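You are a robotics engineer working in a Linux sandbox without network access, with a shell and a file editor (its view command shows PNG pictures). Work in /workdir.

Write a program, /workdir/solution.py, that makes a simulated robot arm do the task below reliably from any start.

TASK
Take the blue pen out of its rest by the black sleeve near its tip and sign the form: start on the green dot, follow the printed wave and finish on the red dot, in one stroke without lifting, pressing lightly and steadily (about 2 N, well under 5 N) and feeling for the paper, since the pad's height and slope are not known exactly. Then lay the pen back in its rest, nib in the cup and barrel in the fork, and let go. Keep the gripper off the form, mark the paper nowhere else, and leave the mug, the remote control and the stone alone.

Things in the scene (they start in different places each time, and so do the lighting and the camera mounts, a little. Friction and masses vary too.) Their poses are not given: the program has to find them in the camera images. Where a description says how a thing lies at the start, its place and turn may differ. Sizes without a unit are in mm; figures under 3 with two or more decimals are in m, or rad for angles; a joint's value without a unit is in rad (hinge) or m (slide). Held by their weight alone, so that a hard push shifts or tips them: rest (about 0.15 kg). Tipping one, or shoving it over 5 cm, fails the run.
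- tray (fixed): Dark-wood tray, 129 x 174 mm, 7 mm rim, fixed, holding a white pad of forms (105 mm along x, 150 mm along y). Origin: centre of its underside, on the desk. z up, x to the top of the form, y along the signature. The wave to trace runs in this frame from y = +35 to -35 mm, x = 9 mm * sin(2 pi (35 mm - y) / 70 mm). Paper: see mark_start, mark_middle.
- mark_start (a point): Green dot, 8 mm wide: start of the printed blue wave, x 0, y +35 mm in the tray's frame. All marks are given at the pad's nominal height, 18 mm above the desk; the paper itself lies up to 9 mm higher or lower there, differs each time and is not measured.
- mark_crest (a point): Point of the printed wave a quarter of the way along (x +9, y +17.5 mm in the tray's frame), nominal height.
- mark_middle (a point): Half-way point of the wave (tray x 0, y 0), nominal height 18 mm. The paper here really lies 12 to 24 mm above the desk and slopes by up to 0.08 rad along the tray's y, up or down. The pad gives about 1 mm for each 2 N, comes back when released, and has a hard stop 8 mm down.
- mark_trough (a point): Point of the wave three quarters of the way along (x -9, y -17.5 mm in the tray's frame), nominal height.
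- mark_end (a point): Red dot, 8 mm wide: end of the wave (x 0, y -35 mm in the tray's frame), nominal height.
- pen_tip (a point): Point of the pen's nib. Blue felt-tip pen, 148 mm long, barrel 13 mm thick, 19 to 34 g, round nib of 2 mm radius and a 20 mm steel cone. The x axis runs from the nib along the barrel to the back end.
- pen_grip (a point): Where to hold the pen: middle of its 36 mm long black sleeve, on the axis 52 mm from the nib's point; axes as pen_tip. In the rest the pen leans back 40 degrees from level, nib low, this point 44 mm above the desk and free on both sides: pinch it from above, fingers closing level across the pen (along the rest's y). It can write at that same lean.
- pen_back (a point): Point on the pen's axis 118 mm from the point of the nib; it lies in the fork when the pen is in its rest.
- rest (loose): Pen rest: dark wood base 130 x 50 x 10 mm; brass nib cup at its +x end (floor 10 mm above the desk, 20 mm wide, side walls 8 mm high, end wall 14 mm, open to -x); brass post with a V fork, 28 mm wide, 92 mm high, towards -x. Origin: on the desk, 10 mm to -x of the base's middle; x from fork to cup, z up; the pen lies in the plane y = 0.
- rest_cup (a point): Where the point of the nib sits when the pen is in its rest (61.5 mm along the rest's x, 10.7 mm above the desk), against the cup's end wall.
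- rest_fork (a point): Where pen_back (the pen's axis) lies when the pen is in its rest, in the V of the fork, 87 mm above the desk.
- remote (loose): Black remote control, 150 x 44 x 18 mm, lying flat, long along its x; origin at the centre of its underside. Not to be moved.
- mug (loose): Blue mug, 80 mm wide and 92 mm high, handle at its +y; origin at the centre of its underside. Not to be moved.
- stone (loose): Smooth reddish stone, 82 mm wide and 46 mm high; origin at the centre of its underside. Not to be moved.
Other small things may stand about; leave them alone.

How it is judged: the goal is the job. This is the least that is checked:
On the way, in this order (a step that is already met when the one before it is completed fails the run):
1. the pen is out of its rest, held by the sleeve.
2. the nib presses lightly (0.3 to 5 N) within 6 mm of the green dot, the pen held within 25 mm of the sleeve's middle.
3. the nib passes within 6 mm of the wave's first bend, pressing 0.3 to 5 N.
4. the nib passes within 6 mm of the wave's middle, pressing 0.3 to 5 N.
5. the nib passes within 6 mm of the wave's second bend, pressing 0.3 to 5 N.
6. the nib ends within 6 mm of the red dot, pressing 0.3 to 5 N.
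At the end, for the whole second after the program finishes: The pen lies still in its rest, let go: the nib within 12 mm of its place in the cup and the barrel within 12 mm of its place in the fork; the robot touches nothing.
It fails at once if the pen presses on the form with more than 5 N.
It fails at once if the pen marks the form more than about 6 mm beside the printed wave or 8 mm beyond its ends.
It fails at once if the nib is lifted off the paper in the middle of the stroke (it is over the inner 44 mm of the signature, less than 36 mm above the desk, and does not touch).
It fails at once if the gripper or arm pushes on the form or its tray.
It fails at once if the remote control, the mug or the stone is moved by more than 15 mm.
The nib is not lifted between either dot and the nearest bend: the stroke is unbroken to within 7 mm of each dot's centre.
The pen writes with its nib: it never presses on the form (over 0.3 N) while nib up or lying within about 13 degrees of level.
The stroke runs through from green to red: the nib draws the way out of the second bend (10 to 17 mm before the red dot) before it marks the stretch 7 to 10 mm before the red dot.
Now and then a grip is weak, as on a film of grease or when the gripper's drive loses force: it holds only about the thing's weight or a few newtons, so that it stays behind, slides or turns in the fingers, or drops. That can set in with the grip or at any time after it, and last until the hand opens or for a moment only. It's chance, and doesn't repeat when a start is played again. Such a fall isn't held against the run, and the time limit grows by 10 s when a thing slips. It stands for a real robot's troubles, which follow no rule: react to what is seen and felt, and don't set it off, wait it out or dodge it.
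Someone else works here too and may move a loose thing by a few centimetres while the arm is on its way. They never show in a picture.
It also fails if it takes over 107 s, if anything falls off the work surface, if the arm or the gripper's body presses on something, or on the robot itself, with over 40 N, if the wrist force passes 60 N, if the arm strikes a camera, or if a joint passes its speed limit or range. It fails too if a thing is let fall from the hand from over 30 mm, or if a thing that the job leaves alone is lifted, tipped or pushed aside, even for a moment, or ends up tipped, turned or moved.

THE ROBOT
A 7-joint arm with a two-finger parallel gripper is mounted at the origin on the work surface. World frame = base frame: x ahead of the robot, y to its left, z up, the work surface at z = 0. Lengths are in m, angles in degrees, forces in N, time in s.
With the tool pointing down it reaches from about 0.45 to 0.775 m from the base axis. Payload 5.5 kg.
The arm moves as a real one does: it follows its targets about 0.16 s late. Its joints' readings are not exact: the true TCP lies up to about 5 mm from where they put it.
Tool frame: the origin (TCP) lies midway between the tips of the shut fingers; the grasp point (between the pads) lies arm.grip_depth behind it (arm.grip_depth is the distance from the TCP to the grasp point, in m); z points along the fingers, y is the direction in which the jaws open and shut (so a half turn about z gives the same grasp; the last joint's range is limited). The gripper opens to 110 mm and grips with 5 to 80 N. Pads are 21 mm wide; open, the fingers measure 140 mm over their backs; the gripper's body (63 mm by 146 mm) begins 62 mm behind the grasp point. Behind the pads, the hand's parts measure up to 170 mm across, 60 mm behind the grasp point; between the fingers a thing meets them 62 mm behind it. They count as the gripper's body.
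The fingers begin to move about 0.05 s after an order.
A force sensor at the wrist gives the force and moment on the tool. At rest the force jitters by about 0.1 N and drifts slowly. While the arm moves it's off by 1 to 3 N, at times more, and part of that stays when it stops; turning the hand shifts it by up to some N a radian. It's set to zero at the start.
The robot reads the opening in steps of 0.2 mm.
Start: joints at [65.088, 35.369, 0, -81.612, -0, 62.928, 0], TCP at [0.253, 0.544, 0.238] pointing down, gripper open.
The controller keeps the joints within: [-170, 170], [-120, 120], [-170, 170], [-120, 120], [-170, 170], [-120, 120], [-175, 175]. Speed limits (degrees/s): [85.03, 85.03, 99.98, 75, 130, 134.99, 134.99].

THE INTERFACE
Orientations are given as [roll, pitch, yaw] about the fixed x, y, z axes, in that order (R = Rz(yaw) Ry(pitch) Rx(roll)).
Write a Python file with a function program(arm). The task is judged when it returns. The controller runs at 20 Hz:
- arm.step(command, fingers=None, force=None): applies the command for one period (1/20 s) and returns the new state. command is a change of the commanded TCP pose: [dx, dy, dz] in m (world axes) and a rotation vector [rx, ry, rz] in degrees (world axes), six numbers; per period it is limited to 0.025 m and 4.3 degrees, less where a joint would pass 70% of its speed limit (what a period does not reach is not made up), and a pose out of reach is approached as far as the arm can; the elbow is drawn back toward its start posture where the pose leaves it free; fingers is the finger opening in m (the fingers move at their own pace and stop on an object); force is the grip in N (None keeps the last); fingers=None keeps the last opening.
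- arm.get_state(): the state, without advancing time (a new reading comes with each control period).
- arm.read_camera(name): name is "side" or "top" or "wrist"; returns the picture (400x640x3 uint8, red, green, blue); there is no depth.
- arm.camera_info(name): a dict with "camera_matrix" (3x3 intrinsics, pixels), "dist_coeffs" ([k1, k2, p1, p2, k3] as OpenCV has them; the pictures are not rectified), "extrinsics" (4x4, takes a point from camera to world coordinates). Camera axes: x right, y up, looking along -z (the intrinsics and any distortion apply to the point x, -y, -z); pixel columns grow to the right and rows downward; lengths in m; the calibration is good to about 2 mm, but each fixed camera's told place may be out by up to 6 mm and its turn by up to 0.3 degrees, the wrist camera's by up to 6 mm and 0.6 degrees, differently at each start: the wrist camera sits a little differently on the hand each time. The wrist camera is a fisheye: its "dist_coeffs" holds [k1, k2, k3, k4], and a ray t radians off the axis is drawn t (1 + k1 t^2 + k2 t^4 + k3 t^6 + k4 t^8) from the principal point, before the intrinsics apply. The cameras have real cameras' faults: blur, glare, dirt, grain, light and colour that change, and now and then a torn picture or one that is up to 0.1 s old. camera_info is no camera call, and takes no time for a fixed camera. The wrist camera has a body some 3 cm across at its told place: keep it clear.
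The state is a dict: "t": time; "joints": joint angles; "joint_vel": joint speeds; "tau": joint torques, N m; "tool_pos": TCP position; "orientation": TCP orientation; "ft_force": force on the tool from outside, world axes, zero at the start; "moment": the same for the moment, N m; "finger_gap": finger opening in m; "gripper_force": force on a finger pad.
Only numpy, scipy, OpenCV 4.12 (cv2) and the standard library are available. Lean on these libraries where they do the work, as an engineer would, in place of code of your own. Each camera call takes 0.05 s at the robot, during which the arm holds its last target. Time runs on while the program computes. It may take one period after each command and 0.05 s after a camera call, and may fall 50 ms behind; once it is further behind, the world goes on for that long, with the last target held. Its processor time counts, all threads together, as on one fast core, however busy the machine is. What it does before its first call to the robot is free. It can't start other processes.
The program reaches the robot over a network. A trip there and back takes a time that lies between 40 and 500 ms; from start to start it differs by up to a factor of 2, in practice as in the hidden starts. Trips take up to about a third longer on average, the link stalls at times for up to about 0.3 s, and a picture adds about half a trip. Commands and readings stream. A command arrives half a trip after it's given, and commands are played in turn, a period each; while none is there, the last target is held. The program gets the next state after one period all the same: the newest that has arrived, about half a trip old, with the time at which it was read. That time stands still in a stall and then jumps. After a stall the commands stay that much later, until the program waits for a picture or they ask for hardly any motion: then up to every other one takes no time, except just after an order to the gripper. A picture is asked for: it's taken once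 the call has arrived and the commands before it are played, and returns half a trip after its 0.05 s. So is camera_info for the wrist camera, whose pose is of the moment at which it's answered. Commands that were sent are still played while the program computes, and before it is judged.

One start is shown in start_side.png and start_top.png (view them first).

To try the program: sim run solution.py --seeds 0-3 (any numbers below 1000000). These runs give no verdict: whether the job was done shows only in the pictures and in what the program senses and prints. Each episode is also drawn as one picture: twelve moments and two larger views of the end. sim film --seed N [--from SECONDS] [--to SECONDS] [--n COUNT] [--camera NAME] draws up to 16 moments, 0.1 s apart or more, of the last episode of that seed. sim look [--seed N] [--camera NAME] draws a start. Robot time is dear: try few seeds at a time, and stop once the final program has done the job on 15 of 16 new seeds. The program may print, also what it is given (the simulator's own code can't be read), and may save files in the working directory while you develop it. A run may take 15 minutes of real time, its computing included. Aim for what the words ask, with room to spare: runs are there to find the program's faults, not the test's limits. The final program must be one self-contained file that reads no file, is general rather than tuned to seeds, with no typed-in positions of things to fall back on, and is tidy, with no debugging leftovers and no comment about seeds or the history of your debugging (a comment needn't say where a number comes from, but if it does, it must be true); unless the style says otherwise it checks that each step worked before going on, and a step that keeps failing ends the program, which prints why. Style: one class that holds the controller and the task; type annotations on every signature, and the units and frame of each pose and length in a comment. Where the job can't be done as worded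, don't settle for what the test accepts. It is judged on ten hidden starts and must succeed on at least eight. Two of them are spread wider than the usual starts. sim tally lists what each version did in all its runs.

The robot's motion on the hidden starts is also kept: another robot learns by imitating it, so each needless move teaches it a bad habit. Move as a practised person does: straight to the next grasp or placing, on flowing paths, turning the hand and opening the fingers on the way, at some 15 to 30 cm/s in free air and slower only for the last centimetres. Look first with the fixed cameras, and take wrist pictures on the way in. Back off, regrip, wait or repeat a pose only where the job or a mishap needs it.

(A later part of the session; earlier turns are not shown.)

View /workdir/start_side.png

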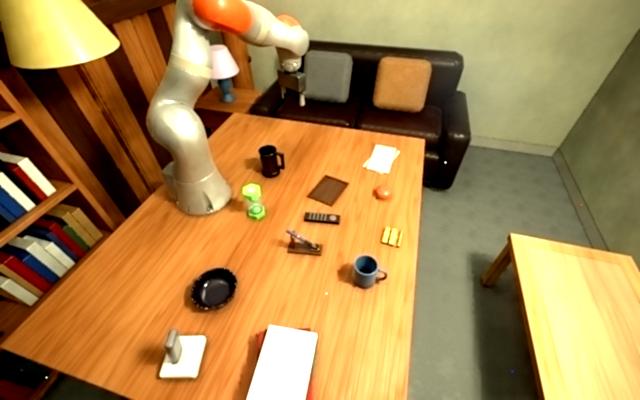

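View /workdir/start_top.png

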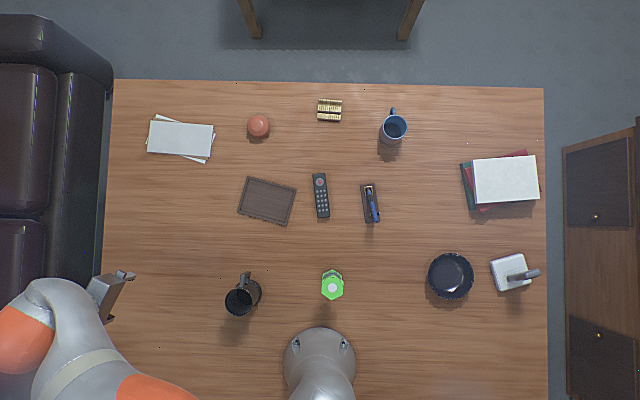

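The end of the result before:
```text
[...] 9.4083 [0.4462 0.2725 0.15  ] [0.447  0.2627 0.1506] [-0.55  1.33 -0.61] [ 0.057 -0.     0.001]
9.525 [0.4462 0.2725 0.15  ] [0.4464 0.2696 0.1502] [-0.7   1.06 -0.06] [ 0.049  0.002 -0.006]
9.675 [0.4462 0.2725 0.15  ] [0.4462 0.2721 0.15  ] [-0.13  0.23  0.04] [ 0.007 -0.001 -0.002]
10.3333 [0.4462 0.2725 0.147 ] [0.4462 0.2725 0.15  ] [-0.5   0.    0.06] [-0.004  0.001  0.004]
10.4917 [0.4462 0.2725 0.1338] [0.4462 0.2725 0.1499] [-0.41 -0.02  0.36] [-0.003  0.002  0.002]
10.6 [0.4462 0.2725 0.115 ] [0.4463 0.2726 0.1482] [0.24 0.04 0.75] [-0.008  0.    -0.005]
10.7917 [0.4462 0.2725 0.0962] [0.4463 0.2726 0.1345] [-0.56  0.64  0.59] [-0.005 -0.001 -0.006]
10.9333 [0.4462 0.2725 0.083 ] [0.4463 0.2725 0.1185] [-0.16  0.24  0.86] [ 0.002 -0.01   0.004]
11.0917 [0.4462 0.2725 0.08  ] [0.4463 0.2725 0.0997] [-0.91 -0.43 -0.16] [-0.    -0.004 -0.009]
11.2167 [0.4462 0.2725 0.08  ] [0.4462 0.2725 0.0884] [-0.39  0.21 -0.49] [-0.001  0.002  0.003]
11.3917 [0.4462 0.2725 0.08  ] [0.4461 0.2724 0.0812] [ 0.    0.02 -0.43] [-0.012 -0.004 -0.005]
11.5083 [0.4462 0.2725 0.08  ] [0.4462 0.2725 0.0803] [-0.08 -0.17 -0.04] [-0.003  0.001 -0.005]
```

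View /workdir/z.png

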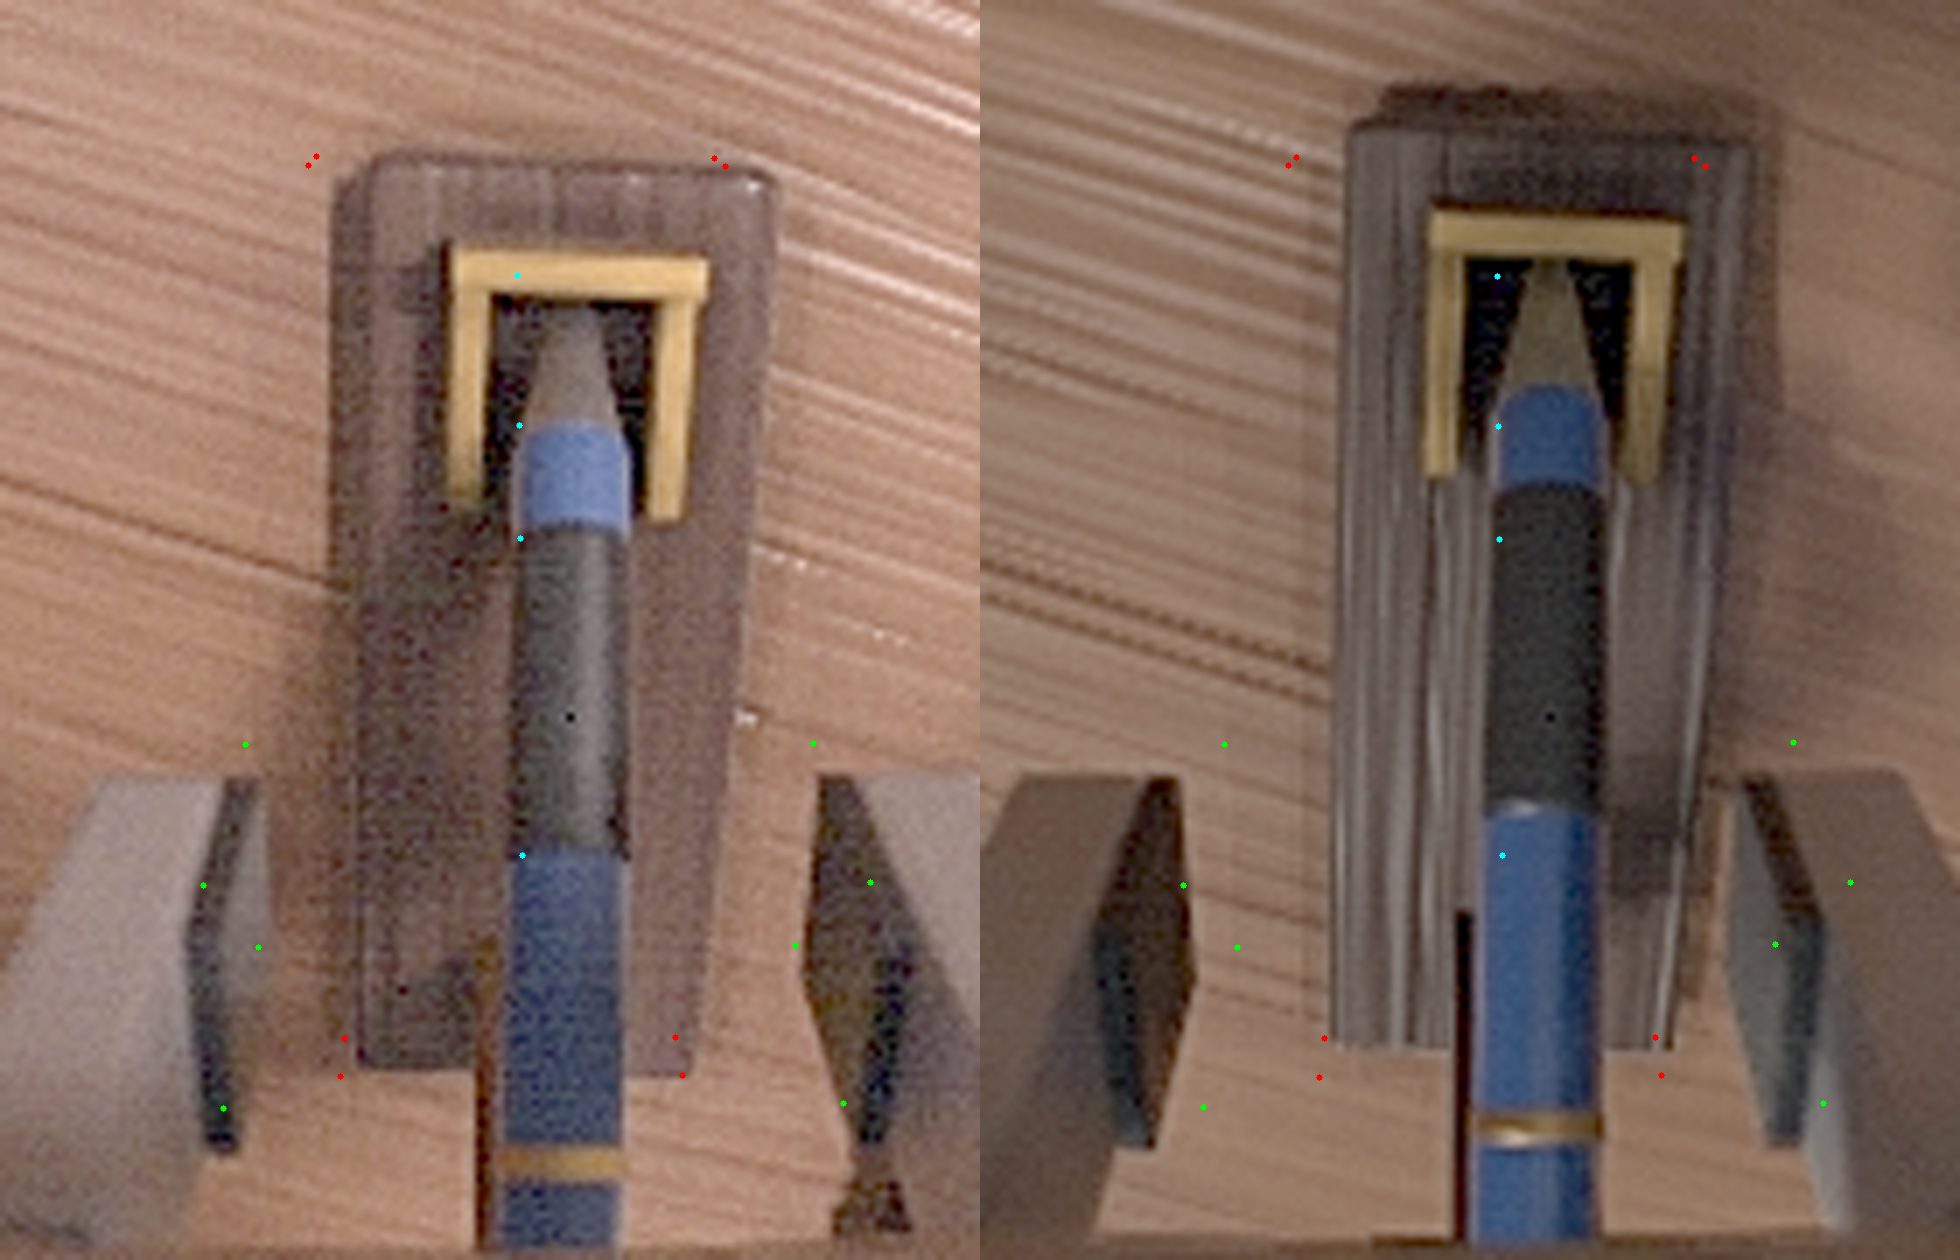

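```bash
cd /workdir; cat > head.py <<'E'
"""Take the pen from its rest, sign the form along the printed wave, lay the pen back.

Units: m, rad, s and N unless a comment says otherwise. A pose is a 4x4 matrix that takes
points from a thing's frame to its parent frame. The frames:
  world  the robot's base: x ahead, y left, z up, desk at z = 0
  tool   origin at the TCP, z along the fingers, y across the jaws, camera on the -x side
  pen    origin at the middle of the sleeve, x towards the back end, y level, z upwards
  rest   origin on the desk, x from the fork to the cup, z up
  tray   origin on the desk, x to the top of the form, y along the signature, z up
  form   axes as the tray's, origin on the paper at the middle of the wave
"""
from typing import Any, Sequence

import cv2
import numpy as np
from numpy.typing import ArrayLike
from scipy import interpolate, ndimage, optimize
from scipy.spatial.transform import Rotation

Array = np.ndarray
View = dict[str, Array]  # camera_info's entries, and "image": the log of red, green and blue
inv = np.linalg.inv


# ---------------------------------------------------------------- geometry

def frame(position: ArrayLike = (0, 0, 0), turn: ArrayLike = (0, 0, 0)) -> Array:
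    """Pose(s) from position(s) in m and rotation vector(s) in rad, in the parent frame."""
    pose = np.tile(np.eye(4), np.shape(position)[:-1] + (1, 1))
    pose[..., :3, :3] = Rotation.from_rotvec(turn).as_matrix()
    pose[..., :3, 3] = position
    return pose


def apply(pose: Array, points: ArrayLike) -> Array:
    """Points (m) taken from the pose's own frame to its parent frame."""
    return np.asarray(points) @ pose[:3, :3].T + pose[:3, 3]


def raised(pose: Array, height: float) -> Array:
    """A world pose moved up by height (m)."""
    return frame((0, 0, height)) @ pose


def heading(pose: Array) -> float:
    """Direction (rad about world z) of a world pose's x axis."""
    return float(np.arctan2(pose[1, 0], pose[0, 0]))


def separation(first: Array, second: Array) -> tuple[float, float]:
    """Distance (m) and angle (rad) between two poses given in the same frame."""
    change = inv(first) @ second
    return float(np.linalg.norm(change[:3, 3])), float(Rotation.from_matrix(change[:3, :3]).magnitude())


def wave(share: ArrayLike) -> Array:
    """Point(s) of the printed wave (m, form frame): share 0 is the green dot, 1 the red."""
    share = np.asarray(share, float)
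    return np.stack([0.009 * np.sin(2 * np.pi * share), 0.035 - 0.070 * share, 0 * share], -1)


LEAN = np.radians(40)                   # of the pen from level, in its rest and while writing
PEN_RADIUS = 0.0065                     # m
NIB = np.array([-0.052, 0.0, 0.0])      # m, pen frame
CUP = np.array([0.0615, 0.0, 0.0107])   # m, rest frame: the nib's seat
# Pose of a leaning pen whose nib is at the origin of a level frame and points along its x.
LEANING = frame(turn=(0, 0, np.pi)) @ frame(turn=(0, -LEAN, 0)) @ frame(-NIB)
SEATED = frame(CUP) @ LEANING           # pose of the pen in the rest's frame


# ---------------------------------------------------------------- edge models
# A model is an N x 4 x 3 array of short edges in a thing's own frame. Each has a centre (m),
# a half-length vector (m), a unit vector across it, and the colour change met in that direction.

BRIGHTER = np.array([0.33, 0.34, 0.33])
TO_DESK = np.array([1.6, 0.0, -0.9])
FROM_BLUE = np.array([0.9, 0.0, -0.9])
FROM_BRASS = np.array([-0.6, -0.6, 0.7])


def line(start: ArrayLike, end: ArrayLike, across: ArrayLike, colour: Array, pieces: int) -> Array:
    """Model of a straight edge from start to end (m, the thing's frame)."""
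    half = np.subtract(end, start) / (2 * pieces)
    return np.array([[start + half * (2 * i + 1), half, across, colour] for i in range(pieces)])


def mirrored(*parts: Array) -> Array:
    """The parts together with their mirror images in the plane y = 0."""
    model = np.concatenate(parts)
    twin = model.copy()
    twin[:, :3, 1] *= -1
    return np.concatenate([model, twin])


def outline(x: float, y: float, z: float, colour: Array, pieces: tuple[int, int]) -> Array:
    """Model of a level rectangle with half sizes x and y at height z (m, the thing's frame)."""
    return mirrored(line((-0.93 * x, y, z), (0.93 * x, y, z), (0, 1, 0), colour, pieces[0]),
                    line((x, 0, z), (x, 0.9 * y, z), (1, 0, 0), colour, pieces[1]),
                    line((-x, 0, z), (-x, 0.9 * y, z), (-1, 0, 0), colour, pieces[1]))


def placed(model: Array, pose: Array) -> Array:
    """The model taken to the pose's parent frame."""
    moved = model.copy()
    moved[:, :3] = model[:, :3] @ pose[:3, :3].T
    moved[:, 0] += pose[:3, 3]
    return moved


def finger_model(gap: float) -> Array:
    """Model of the fingertips (m, tool frame) at an opening of gap (m)."""
    x, y, z = 0.0105, gap / 2, -0.025
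    return mirrored(line((-x, y, 0), (-x, y + 0.012, 0), (-1, 0, 0), BRIGHTER, 3),
                    line((-x, y, 0), (x, y, 0), (0, -1, 0), BRIGHTER, 3),
                    line((x, y, 0), (x, y, z), (0, -1, 0), BRIGHTER, 3),
                    line((-x, y + 0.003, 0), (-x, y + 0.003, z), (0, 1, 0), BRIGHTER, 3),
                    line((-x, y + 0.003, z), (x, y + 0.003, z), (0, 1, 0), BRIGHTER, 3))


def dot_model(centre: Array, colour: ArrayLike) -> Array:
    """Model of a printed dot at centre (m, form frame)."""
    rays = [np.array([np.cos(a), np.sin(a), 0]) for a in np.arange(6) * np.pi / 3]
    return np.array([[centre + 0.004 * ray, np.cross(ray, (0, 0, 0.001)), ray, colour] for ray in rays])


PEN_MODEL = mirrored(
    line((-0.031, PEN_RADIUS, 0), (-0.019, PEN_RADIUS, 0), (0, 1, 0), FROM_BLUE, 2),
    line((0.020, PEN_RADIUS, 0), (0.046, PEN_RADIUS, 0), (0, 1, 0), FROM_BLUE, 3),
    line((0.056, PEN_RADIUS, 0), (0.094, PEN_RADIUS, 0), (0, 1, 0), FROM_BLUE, 3),
    *(line((x, 0, 0.0063), (x, 0.003, 0.0060), (way, 0, 0), FROM_BLUE, 1)
      for x, way in ((-0.032, -1), (-0.018, 1), (0.018, -1))))
REST_MODEL = np.concatenate([
    placed(outline(0.065, 0.025, 0.009, TO_DESK, (6, 2)), frame((0.010, 0, 0))),
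    mirrored(line((0.0665, 0, 0.024), (0.0665, 0.013, 0.024), (1, 0, 0), FROM_BRASS, 2),
             line((0.0625, 0, 0.024), (0.0625, 0.009, 0.024), (-1, 0, 0), FROM_BRASS, 1),
             line((0.040, 0.014, 0.018), (0.060, 0.014, 0.018), (0, 1, 0), FROM_BRASS, 2),
             line((0.040, 0.010, 0.018), (0.060, 0.010, 0.018), (0, -1, 0), FROM_BRASS, 2))])
LOADED_REST_MODEL = np.concatenate([REST_MODEL, placed(PEN_MODEL, SEATED)])
TRAY_MODEL = outline(0.0645, 0.087, 0.007, TO_DESK, (8, 5))
FORM_MODEL = np.concatenate([outline(0.0525, 0.075, 0.0, -BRIGHTER, (8, 5)),
                             dot_model(wave(0), (1, 0, 0)), dot_model(wave(1), (0, 1, 0))])


# ---------------------------------------------------------------- vision

def project(view: View, points: Array) -> Array:
    """Pixels (column, row) at which world points (m) are seen."""
    local = apply(inv(view["extrinsics"]), points.reshape(-1, 3)).astype(np.float32)
    x, y, z = local[:, 0], -local[:, 1], -local[:, 2]
    lens, matrix = view["dist_coeffs"].astype(np.float32), view["camera_matrix"].astype(np.float32)
    radius = np.hypot(x, y) + 1e-9
    if len(lens) == 4:
        angle = np.arctan2(radius, z)
        scale = angle * np.polyval(np.r_[lens[::-1], 1], angle ** 2) / radius
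    else:
        scale = np.polyval(np.r_[lens[[4, 1, 0]], 1], (radius / z) ** 2) / z
    pixels = np.stack([x * scale * matrix[0, 0] + matrix[0, 2], y * scale * matrix[1, 1] + matrix[1, 2]], -1)
    return pixels.reshape(points.shape[:-1] + (2,))


def colours(view: View, points: Array) -> Array:
    """Log colours seen at an array of world points (m)."""
    pixels = project(view, points).astype(np.float32).reshape(len(points), -1, 2)
    seen = cv2.remap(view["image"], pixels, None, cv2.INTER_LINEAR, borderMode=cv2.BORDER_REPLICATE)
    return seen.reshape(points.shape)


def around(pose: Array, **spans: tuple[float, float]) -> Array:
    """Grid of poses about one, in its own axes: x, y, z (m), rx, ry, rz (rad) = (reach, step)."""
    axes = []
    for name in ("x", "y", "z", "rx", "ry", "rz"):
        reach, step = spans.get(name, (0.0, 1.0))
        axes.append(step * np.arange(-round(reach / step), round(reach / step) + 1))
    grid = np.stack(np.meshgrid(*axes), -1).reshape(-1, 6)
    return pose @ frame(0 * grid[:, :3], grid[:, 3:]) @ frame(grid[:, :3])


def search(view: View, model: Array, poses: Array, slack: float) -> tuple[Array, float]:
    """The world pose at which the model's edges show best within slack (m), and its score (0 to 1)."""
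    probes = np.concatenate([model[:, 0] + slack * model[:, 2], model[:, 0] - slack * model[:, 2]])
    seen = colours(view, probes @ poses[:, :3, :3].transpose(0, 2, 1) + poses[:, None, :3, 3])
    contrast = np.einsum("pnc,nc->pn", seen[:, :len(model)] - seen[:, len(model):], model[:, 3])
    scores = (contrast / (np.abs(contrast) + 0.15)).mean(1)
    return poses[scores.argmax()], float(scores.max())


def find_edges(view: View, edges: Array, reach: float) -> tuple[Array, Array, Array]:
    """For each world edge: where it shows (pixels) within reach (pixels), its normal, and if it does."""
    centre = project(view, edges[:, 0])
    along = project(view, edges[:, 0] + edges[:, 1]) - centre
    across = project(view, edges[:, 0] + 0.001 * edges[:, 2]) - centre
    normal = along[:, ::-1] * (1, -1) / (np.linalg.norm(along, axis=1, keepdims=True) + 1e-9)
    normal *= np.sign((normal * across).sum(1, keepdims=True))
    offsets = np.arange(-reach - 1, reach + 1.01, 0.125)
    strips = (centre[:, None, None] + np.linspace(-1, 1, 9)[:, None, None] * along[:, None, None]
              + offsets[:, None] * normal[:, None, None]).astype(np.float32)
    seen = cv2.remap(view["image"], strips.reshape(-1, len(offsets), 2), None, cv2.INTER_CUBIC,
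                     borderMode=cv2.BORDER_REPLICATE).reshape(strips.shape[:3] + (3,))
    profile = np.einsum("noc,nc->no", seen.mean(1), edges[:, 3])
    rise = profile[:, 16:] - profile[:, :-16]
    peak = rise.argmax(1)
    found = (rise.max(1) > 0.05) & (peak > 0) & (peak < rise.shape[1] - 1)
    return centre + offsets[peak + 8, None] * normal, normal, found


def refine(view: View, model: Array, pose: Array, spread: Sequence[float]) -> tuple[Array, float]:
    """World pose fitted to the picture's edges, and the share of the model's edges that agree.

    spread: how far the given pose may be out along (m) and about (rad) its own axes.
    """
    def varied(change: Array) -> Array:
        return pose @ frame(*np.split(change * spread, 2))

    def misses(change: Array) -> Array:
        return ((project(view, apply(varied(change), model[:, 0])) - pixels) * normals).sum(1)

    def residuals(change: Array) -> Array:
        return np.r_[misses(change)[found] / 0.5, change]

    best = np.zeros(6)
    for reach in (5.0, 3.0, 2.0):
        pixels, normals, found = find_edges(view, placed(model, varied(best)), reach)
        best = optimize.least_squares(residuals, best, lambda at: optimize.approx_fprime(at, residuals, 0.01),
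                                      loss="cauchy", f_scale=reach / 2, max_nfev=12).x
    return varied(best), float(np.mean(found & (np.abs(misses(best)) < 1.2)))
E
cat > dev.py <<'E'
import pickle,glob,time,cv2,numpy as np
from scipy.spatial.transform import Rotation
np.set_printoptions(precision=4,suppress=True,linewidth=170)
def tool(s):
    T=np.eye(4);T[:3,:3]=Rotation.from_euler('xyz',s['orientation'],degrees=True).as_matrix();T[:3,3]=s['tool_pos'];return T
def mk(v):
    return dict(v,raw=v['image'],image=np.log(cv2.GaussianBlur(v['image'].astype(np.float32),(0,0),0.7)+15))
def draw(H,v,items,box=(200,60,260,250),k=3):
    x0,y0,w,h=box
    im=(255*(v['raw'][y0:y0+h,x0:x0+w,::-1]/255.)**0.7).astype(np.uint8)
    im=cv2.resize(im,None,fx=k,fy=k,interpolation=cv2.INTER_CUBIC)
    for m,T in items:
        e=H.placed(m,T)
        for a,b in zip(H.project(v,e[:,0]-.7*e[:,1]),H.project(v,e[:,0]+.7*e[:,1])):
            f=lambda p:tuple(np.rint(((p-[x0,y0]+.5)*k-.5)*16).astype(int).tolist())
            cv2.line(im,f(a),f(b),(0,255,0),1,cv2.LINE_AA,4)
    return im
def resid(H,v,m,T):
    e=H.placed(m,T);p,n,f=H.find_edges(v,e,3.); r=((p-H.project(v,e[:,0]))*n).sum(1); r[~f]=np.nan; return r
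E
cat > t3.py <<'E'
from dev import *
import head as H
from head import *
rows=[]
for f in sorted(glob.glob('data/h_*')):
    D=pickle.load(open(f,'rb')); row=[]
    for v in D['views'][2:]:
        v=mk(v);T=tool(v['state']);fm=finger_model(v['state']['finger_gap'])
        t=time.process_time()
        P,s=search(v,fm,around(T,x=(.008,.001),y=(.008,.001),z=(.006,.002)),.001)
        P,q=refine(v,fm,P,[.004]*3+[0,0,.006]); d=inv(T)@P
        print(v['tag'],'fingers',d[:3,3]*1000,round(d[1,0],4),round(s,2),round(q,2),round(time.process_time()-t,3))
        if v['tag'] in('w0','t2'): print(resid(H,v,fm,P).round(1))
        v['extrinsics']=T@inv(P)@v['extrinsics']; it=[(fm,T)]
        if v['tag'][0]=='r':
            t=time.process_time()
            P,s=search(v,LOADED_REST_MODEL,around(D['rest'],x=(.015,.003),y=(.015,.003),rz=(.1,.05)),.002)
            P,q=refine(v,LOADED_REST_MODEL,P,[.005,.005,.003,.005,.005,.05]);it.append((LOADED_REST_MODEL,P))
            print('  rest',P[:3,3],heading(P),s,q,time.process_time()-t); print(resid(H,v,LOADED_REST_MODEL,P).round(1))
        if v['tag'][0]=='t':
            for m,z,sp,zz in((TRAY_MODEL,0,[.005,.005,.003,.005,.005,.05],0),(FORM_MODEL,.018,[.005,.005,.01,.06,.005,.05],.012)):
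                P,s=search(v,m,around(raised(D['tray'],z),x=(.015,.003),y=(.015,.003),z=(zz,.006),rz=(.06,.03)),.003)
                P,q=refine(v,m,P,sp)
                if q>.5:it.append((m,P))
                print('  tray',P[:3,3],heading(P),P[2,1],s,q)
        if v['tag'] in('t2','r1','r2'): row.append(draw(H,v,it,(240,70,230,240)))
    rows.append(np.hstack(row))
cv2.imwrite('z.png',np.vstack(rows))
E
python3 t3.py
```

View /workdir/z.png

```text
w0 fingers [ 3.468  -0.781   0.3208] -0.001 0.67 0.9 0.139
[ 0.   0.3  0.1  0.   0.2  0.1 -0.1  0.   0.1 -0.9 -0.8 -0.8  0.4  0.7  0.4  0.   0.3  0.2 -0.3  0.   0.   0.   0.   0.  -0.4 -0.1  0.1  nan  nan  nan]
t1 fingers [ 3.7909 -1.0555  0.8417] 0.0018 0.58 0.7 0.128
  tray [ 0.5274 -0.193  -0.006 ] 0.20513465186685748 -0.00027432227775808744 0.6636877220190797 0.8333333333333334
  tray [ 0.5322 -0.1957  0.0129] 0.21283789152327326 0.0414372158406069 0.4766603499500955 0.7083333333333334
t2 fingers [ 3.8268 -1.0444  0.5958] 0.001 0.52 0.73 0.129
[ 0.1  nan  nan -0.2  nan  nan  nan  nan -2.   0.  -0.4 -0.4  0.2  0.1  0.   0.3  nan  nan  0.1  0.2  0.1  0.1  0.1  0.  -0.1  0.   0.1  0.7  0.5  0.3]
  tray [ 0.5277 -0.1943 -0.0052] 0.21467292533710466 0.001841500099749938 0.6600881526379593 0.8055555555555556
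  tray [ 0.5319 -0.1973  0.0115] 0.21441500578061579 0.05709371232894041 0.524057310846464 0.6458333333333334
r1 fingers [ 3.7641 -1.2107  0.6226] -0.0002 0.54 0.73 0.128
  rest [0.6127 0.1129 0.0027] 0.2691140034037761 0.6513114946814034 0.75 0.14373306600000024
[ 0.3  0.5  0.1  0.4  nan  nan  0.3  0.1  nan -0.4  0.3  0.4  0.  -0.1  0.   0.   0.1  0.1  nan  nan -0.1 -0.1  1.9  0.5  0.5  0.8  0.5  0.   0.   1.9  0.7  0.9  0.8
  0.8  1.3  1.   0.   0.   0.   0.1 -0.7 -0.9 -2.7  1.3  0.   1.7  1.9 -0.3 -0.1 -0.1  0.4 -0.3 -0.1 -2.7  1.5  0.1]
r2 fingers [ 3.8142 -1.0819  0.6494] 0.0014 0.56 0.73 0.112
  rest [0.6128 0.1117 0.0023] 0.26640200607962067 0.6340274917688392 0.6607142857142857 0.14219176499999975
[-0.3 -0.1  0.2  0.1  nan  nan  0.4  0.4 -0.1 -0.1  0.1 -0.2 -0.3 -0.6 -0.9 -1.1  0.4  0.6  1.5  0.1 -0.1 -0.2  2.2  1.2  1.4  0.2  0.3 -0.1  0.1  2.1  0.4  0.1  1.6
  1.6  1.1  0.9 -1.1 -1.4 -1.   0.   nan  nan  nan  1.5 -0.3 -1.4 -1.1 -1.1 -0.5  0.4 -0.4  nan  nan  nan  1.4  0.1]
w0 fingers [ 3.2241  4.6039 -0.0866] -0.006 0.79 1.0 0.113
[ 0.   0.4  0.9  0.1  0.   0.1 -0.1  0.   0.  -0.7 -0.6 -0.6  0.6  0.5  0.6  0.1  0.2  0.5  0.3  0.1  0.2 -0.1  0.  -0.1 -0.5 -0.5 -0.5  0.8  0.7  0.5]
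t1 fingers [3.7525 4.3387 0.786 ] 0.0007 0.64 0.83 0.113
  tray [ 0.5301 -0.1039  0.0036] 0.2632550162141968 0.02933312164650183 0.6448242652886439 1.0
  tray [ 0.5286 -0.1036  0.0326] 0.2679696390540551 0.018380101372704672 0.8635155991842319 1.0
t2 fingers [3.6917 4.3435 0.4912] 0.0019 0.68 0.9 0.126
[ 0.3  0.4  0.6 -0.1  0.   0.   0.   0.1  0.  -0.4 -0.3 -0.4  0.6  0.5  0.3  0.   nan  nan -0.4  0.5  0.2 -0.5 -0.8 -2.3 -0.2 -0.4 -0.4  0.3  0.1  0. ]
  tray [ 0.5293 -0.1045  0.0043] 0.27433816565530444 -0.00879310159137435 0.5833730283919952 0.8611111111111112
  tray [ 0.5288 -0.1038  0.0312] 0.2698202145447069 0.009282093905810635 0.842304201203124 1.0
r1 fingers [3.5021 4.4394 0.7903] -0.0039 0.78 1.0 0.127
  rest [ 0.4394  0.262  -0.0008] 0.2701826011008367 0.6690965882970374 0.7142857142857143 0.1571473619999999
[ 0.1  0.1  0.1 -0.1 -0.1 -0.4  1.1  1.6  0.2  nan  1.9  0.9  1.1  0.4 -0.3  0.1  0.4  1.  -0.1  0.  -0.1 -0.1  1.7  0.2  0.4  0.5  0.6 -0.1 -0.1  1.8  0.4  0.2  0.6
  1.1 -1.7 -1.  -0.9 -0.5 -0.2 -0.2 -0.3  0.  -2.4  0.   2.   1.5  1.3 -1.5 -1.9 -2.  -0.4 -1.4 -1.6 -2.4  0.1  1.3]
r2 fingers [3.4949 4.4371 0.384 ] -0.003 0.78 1.0 0.113
  rest [0.4361 0.2606 0.0022] 0.2672087290568784 0.6411475179209499 0.6964285714285714 0.15768788299999947
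[-0.1  0.1 -0.1  0.   0.   0.   nan  nan -0.1  0.   0.2  0.   0.1  0.  -0.4  0.1 -0.1  0.   nan -0.1  0.3  0.1  1.6  0.5  0.6  0.4  0.4  0.3  0.3  1.6  0.2  0.3  1.3
  1.4  0.9 -0.8 -1.4 -1.4 -1.  -0.6  nan  nan  nan  0.7  0.4 -2.1 -2.  -1.6 -2.1 -0.1 -0.8  nan  nan  nan  0.5 -0.5]
```

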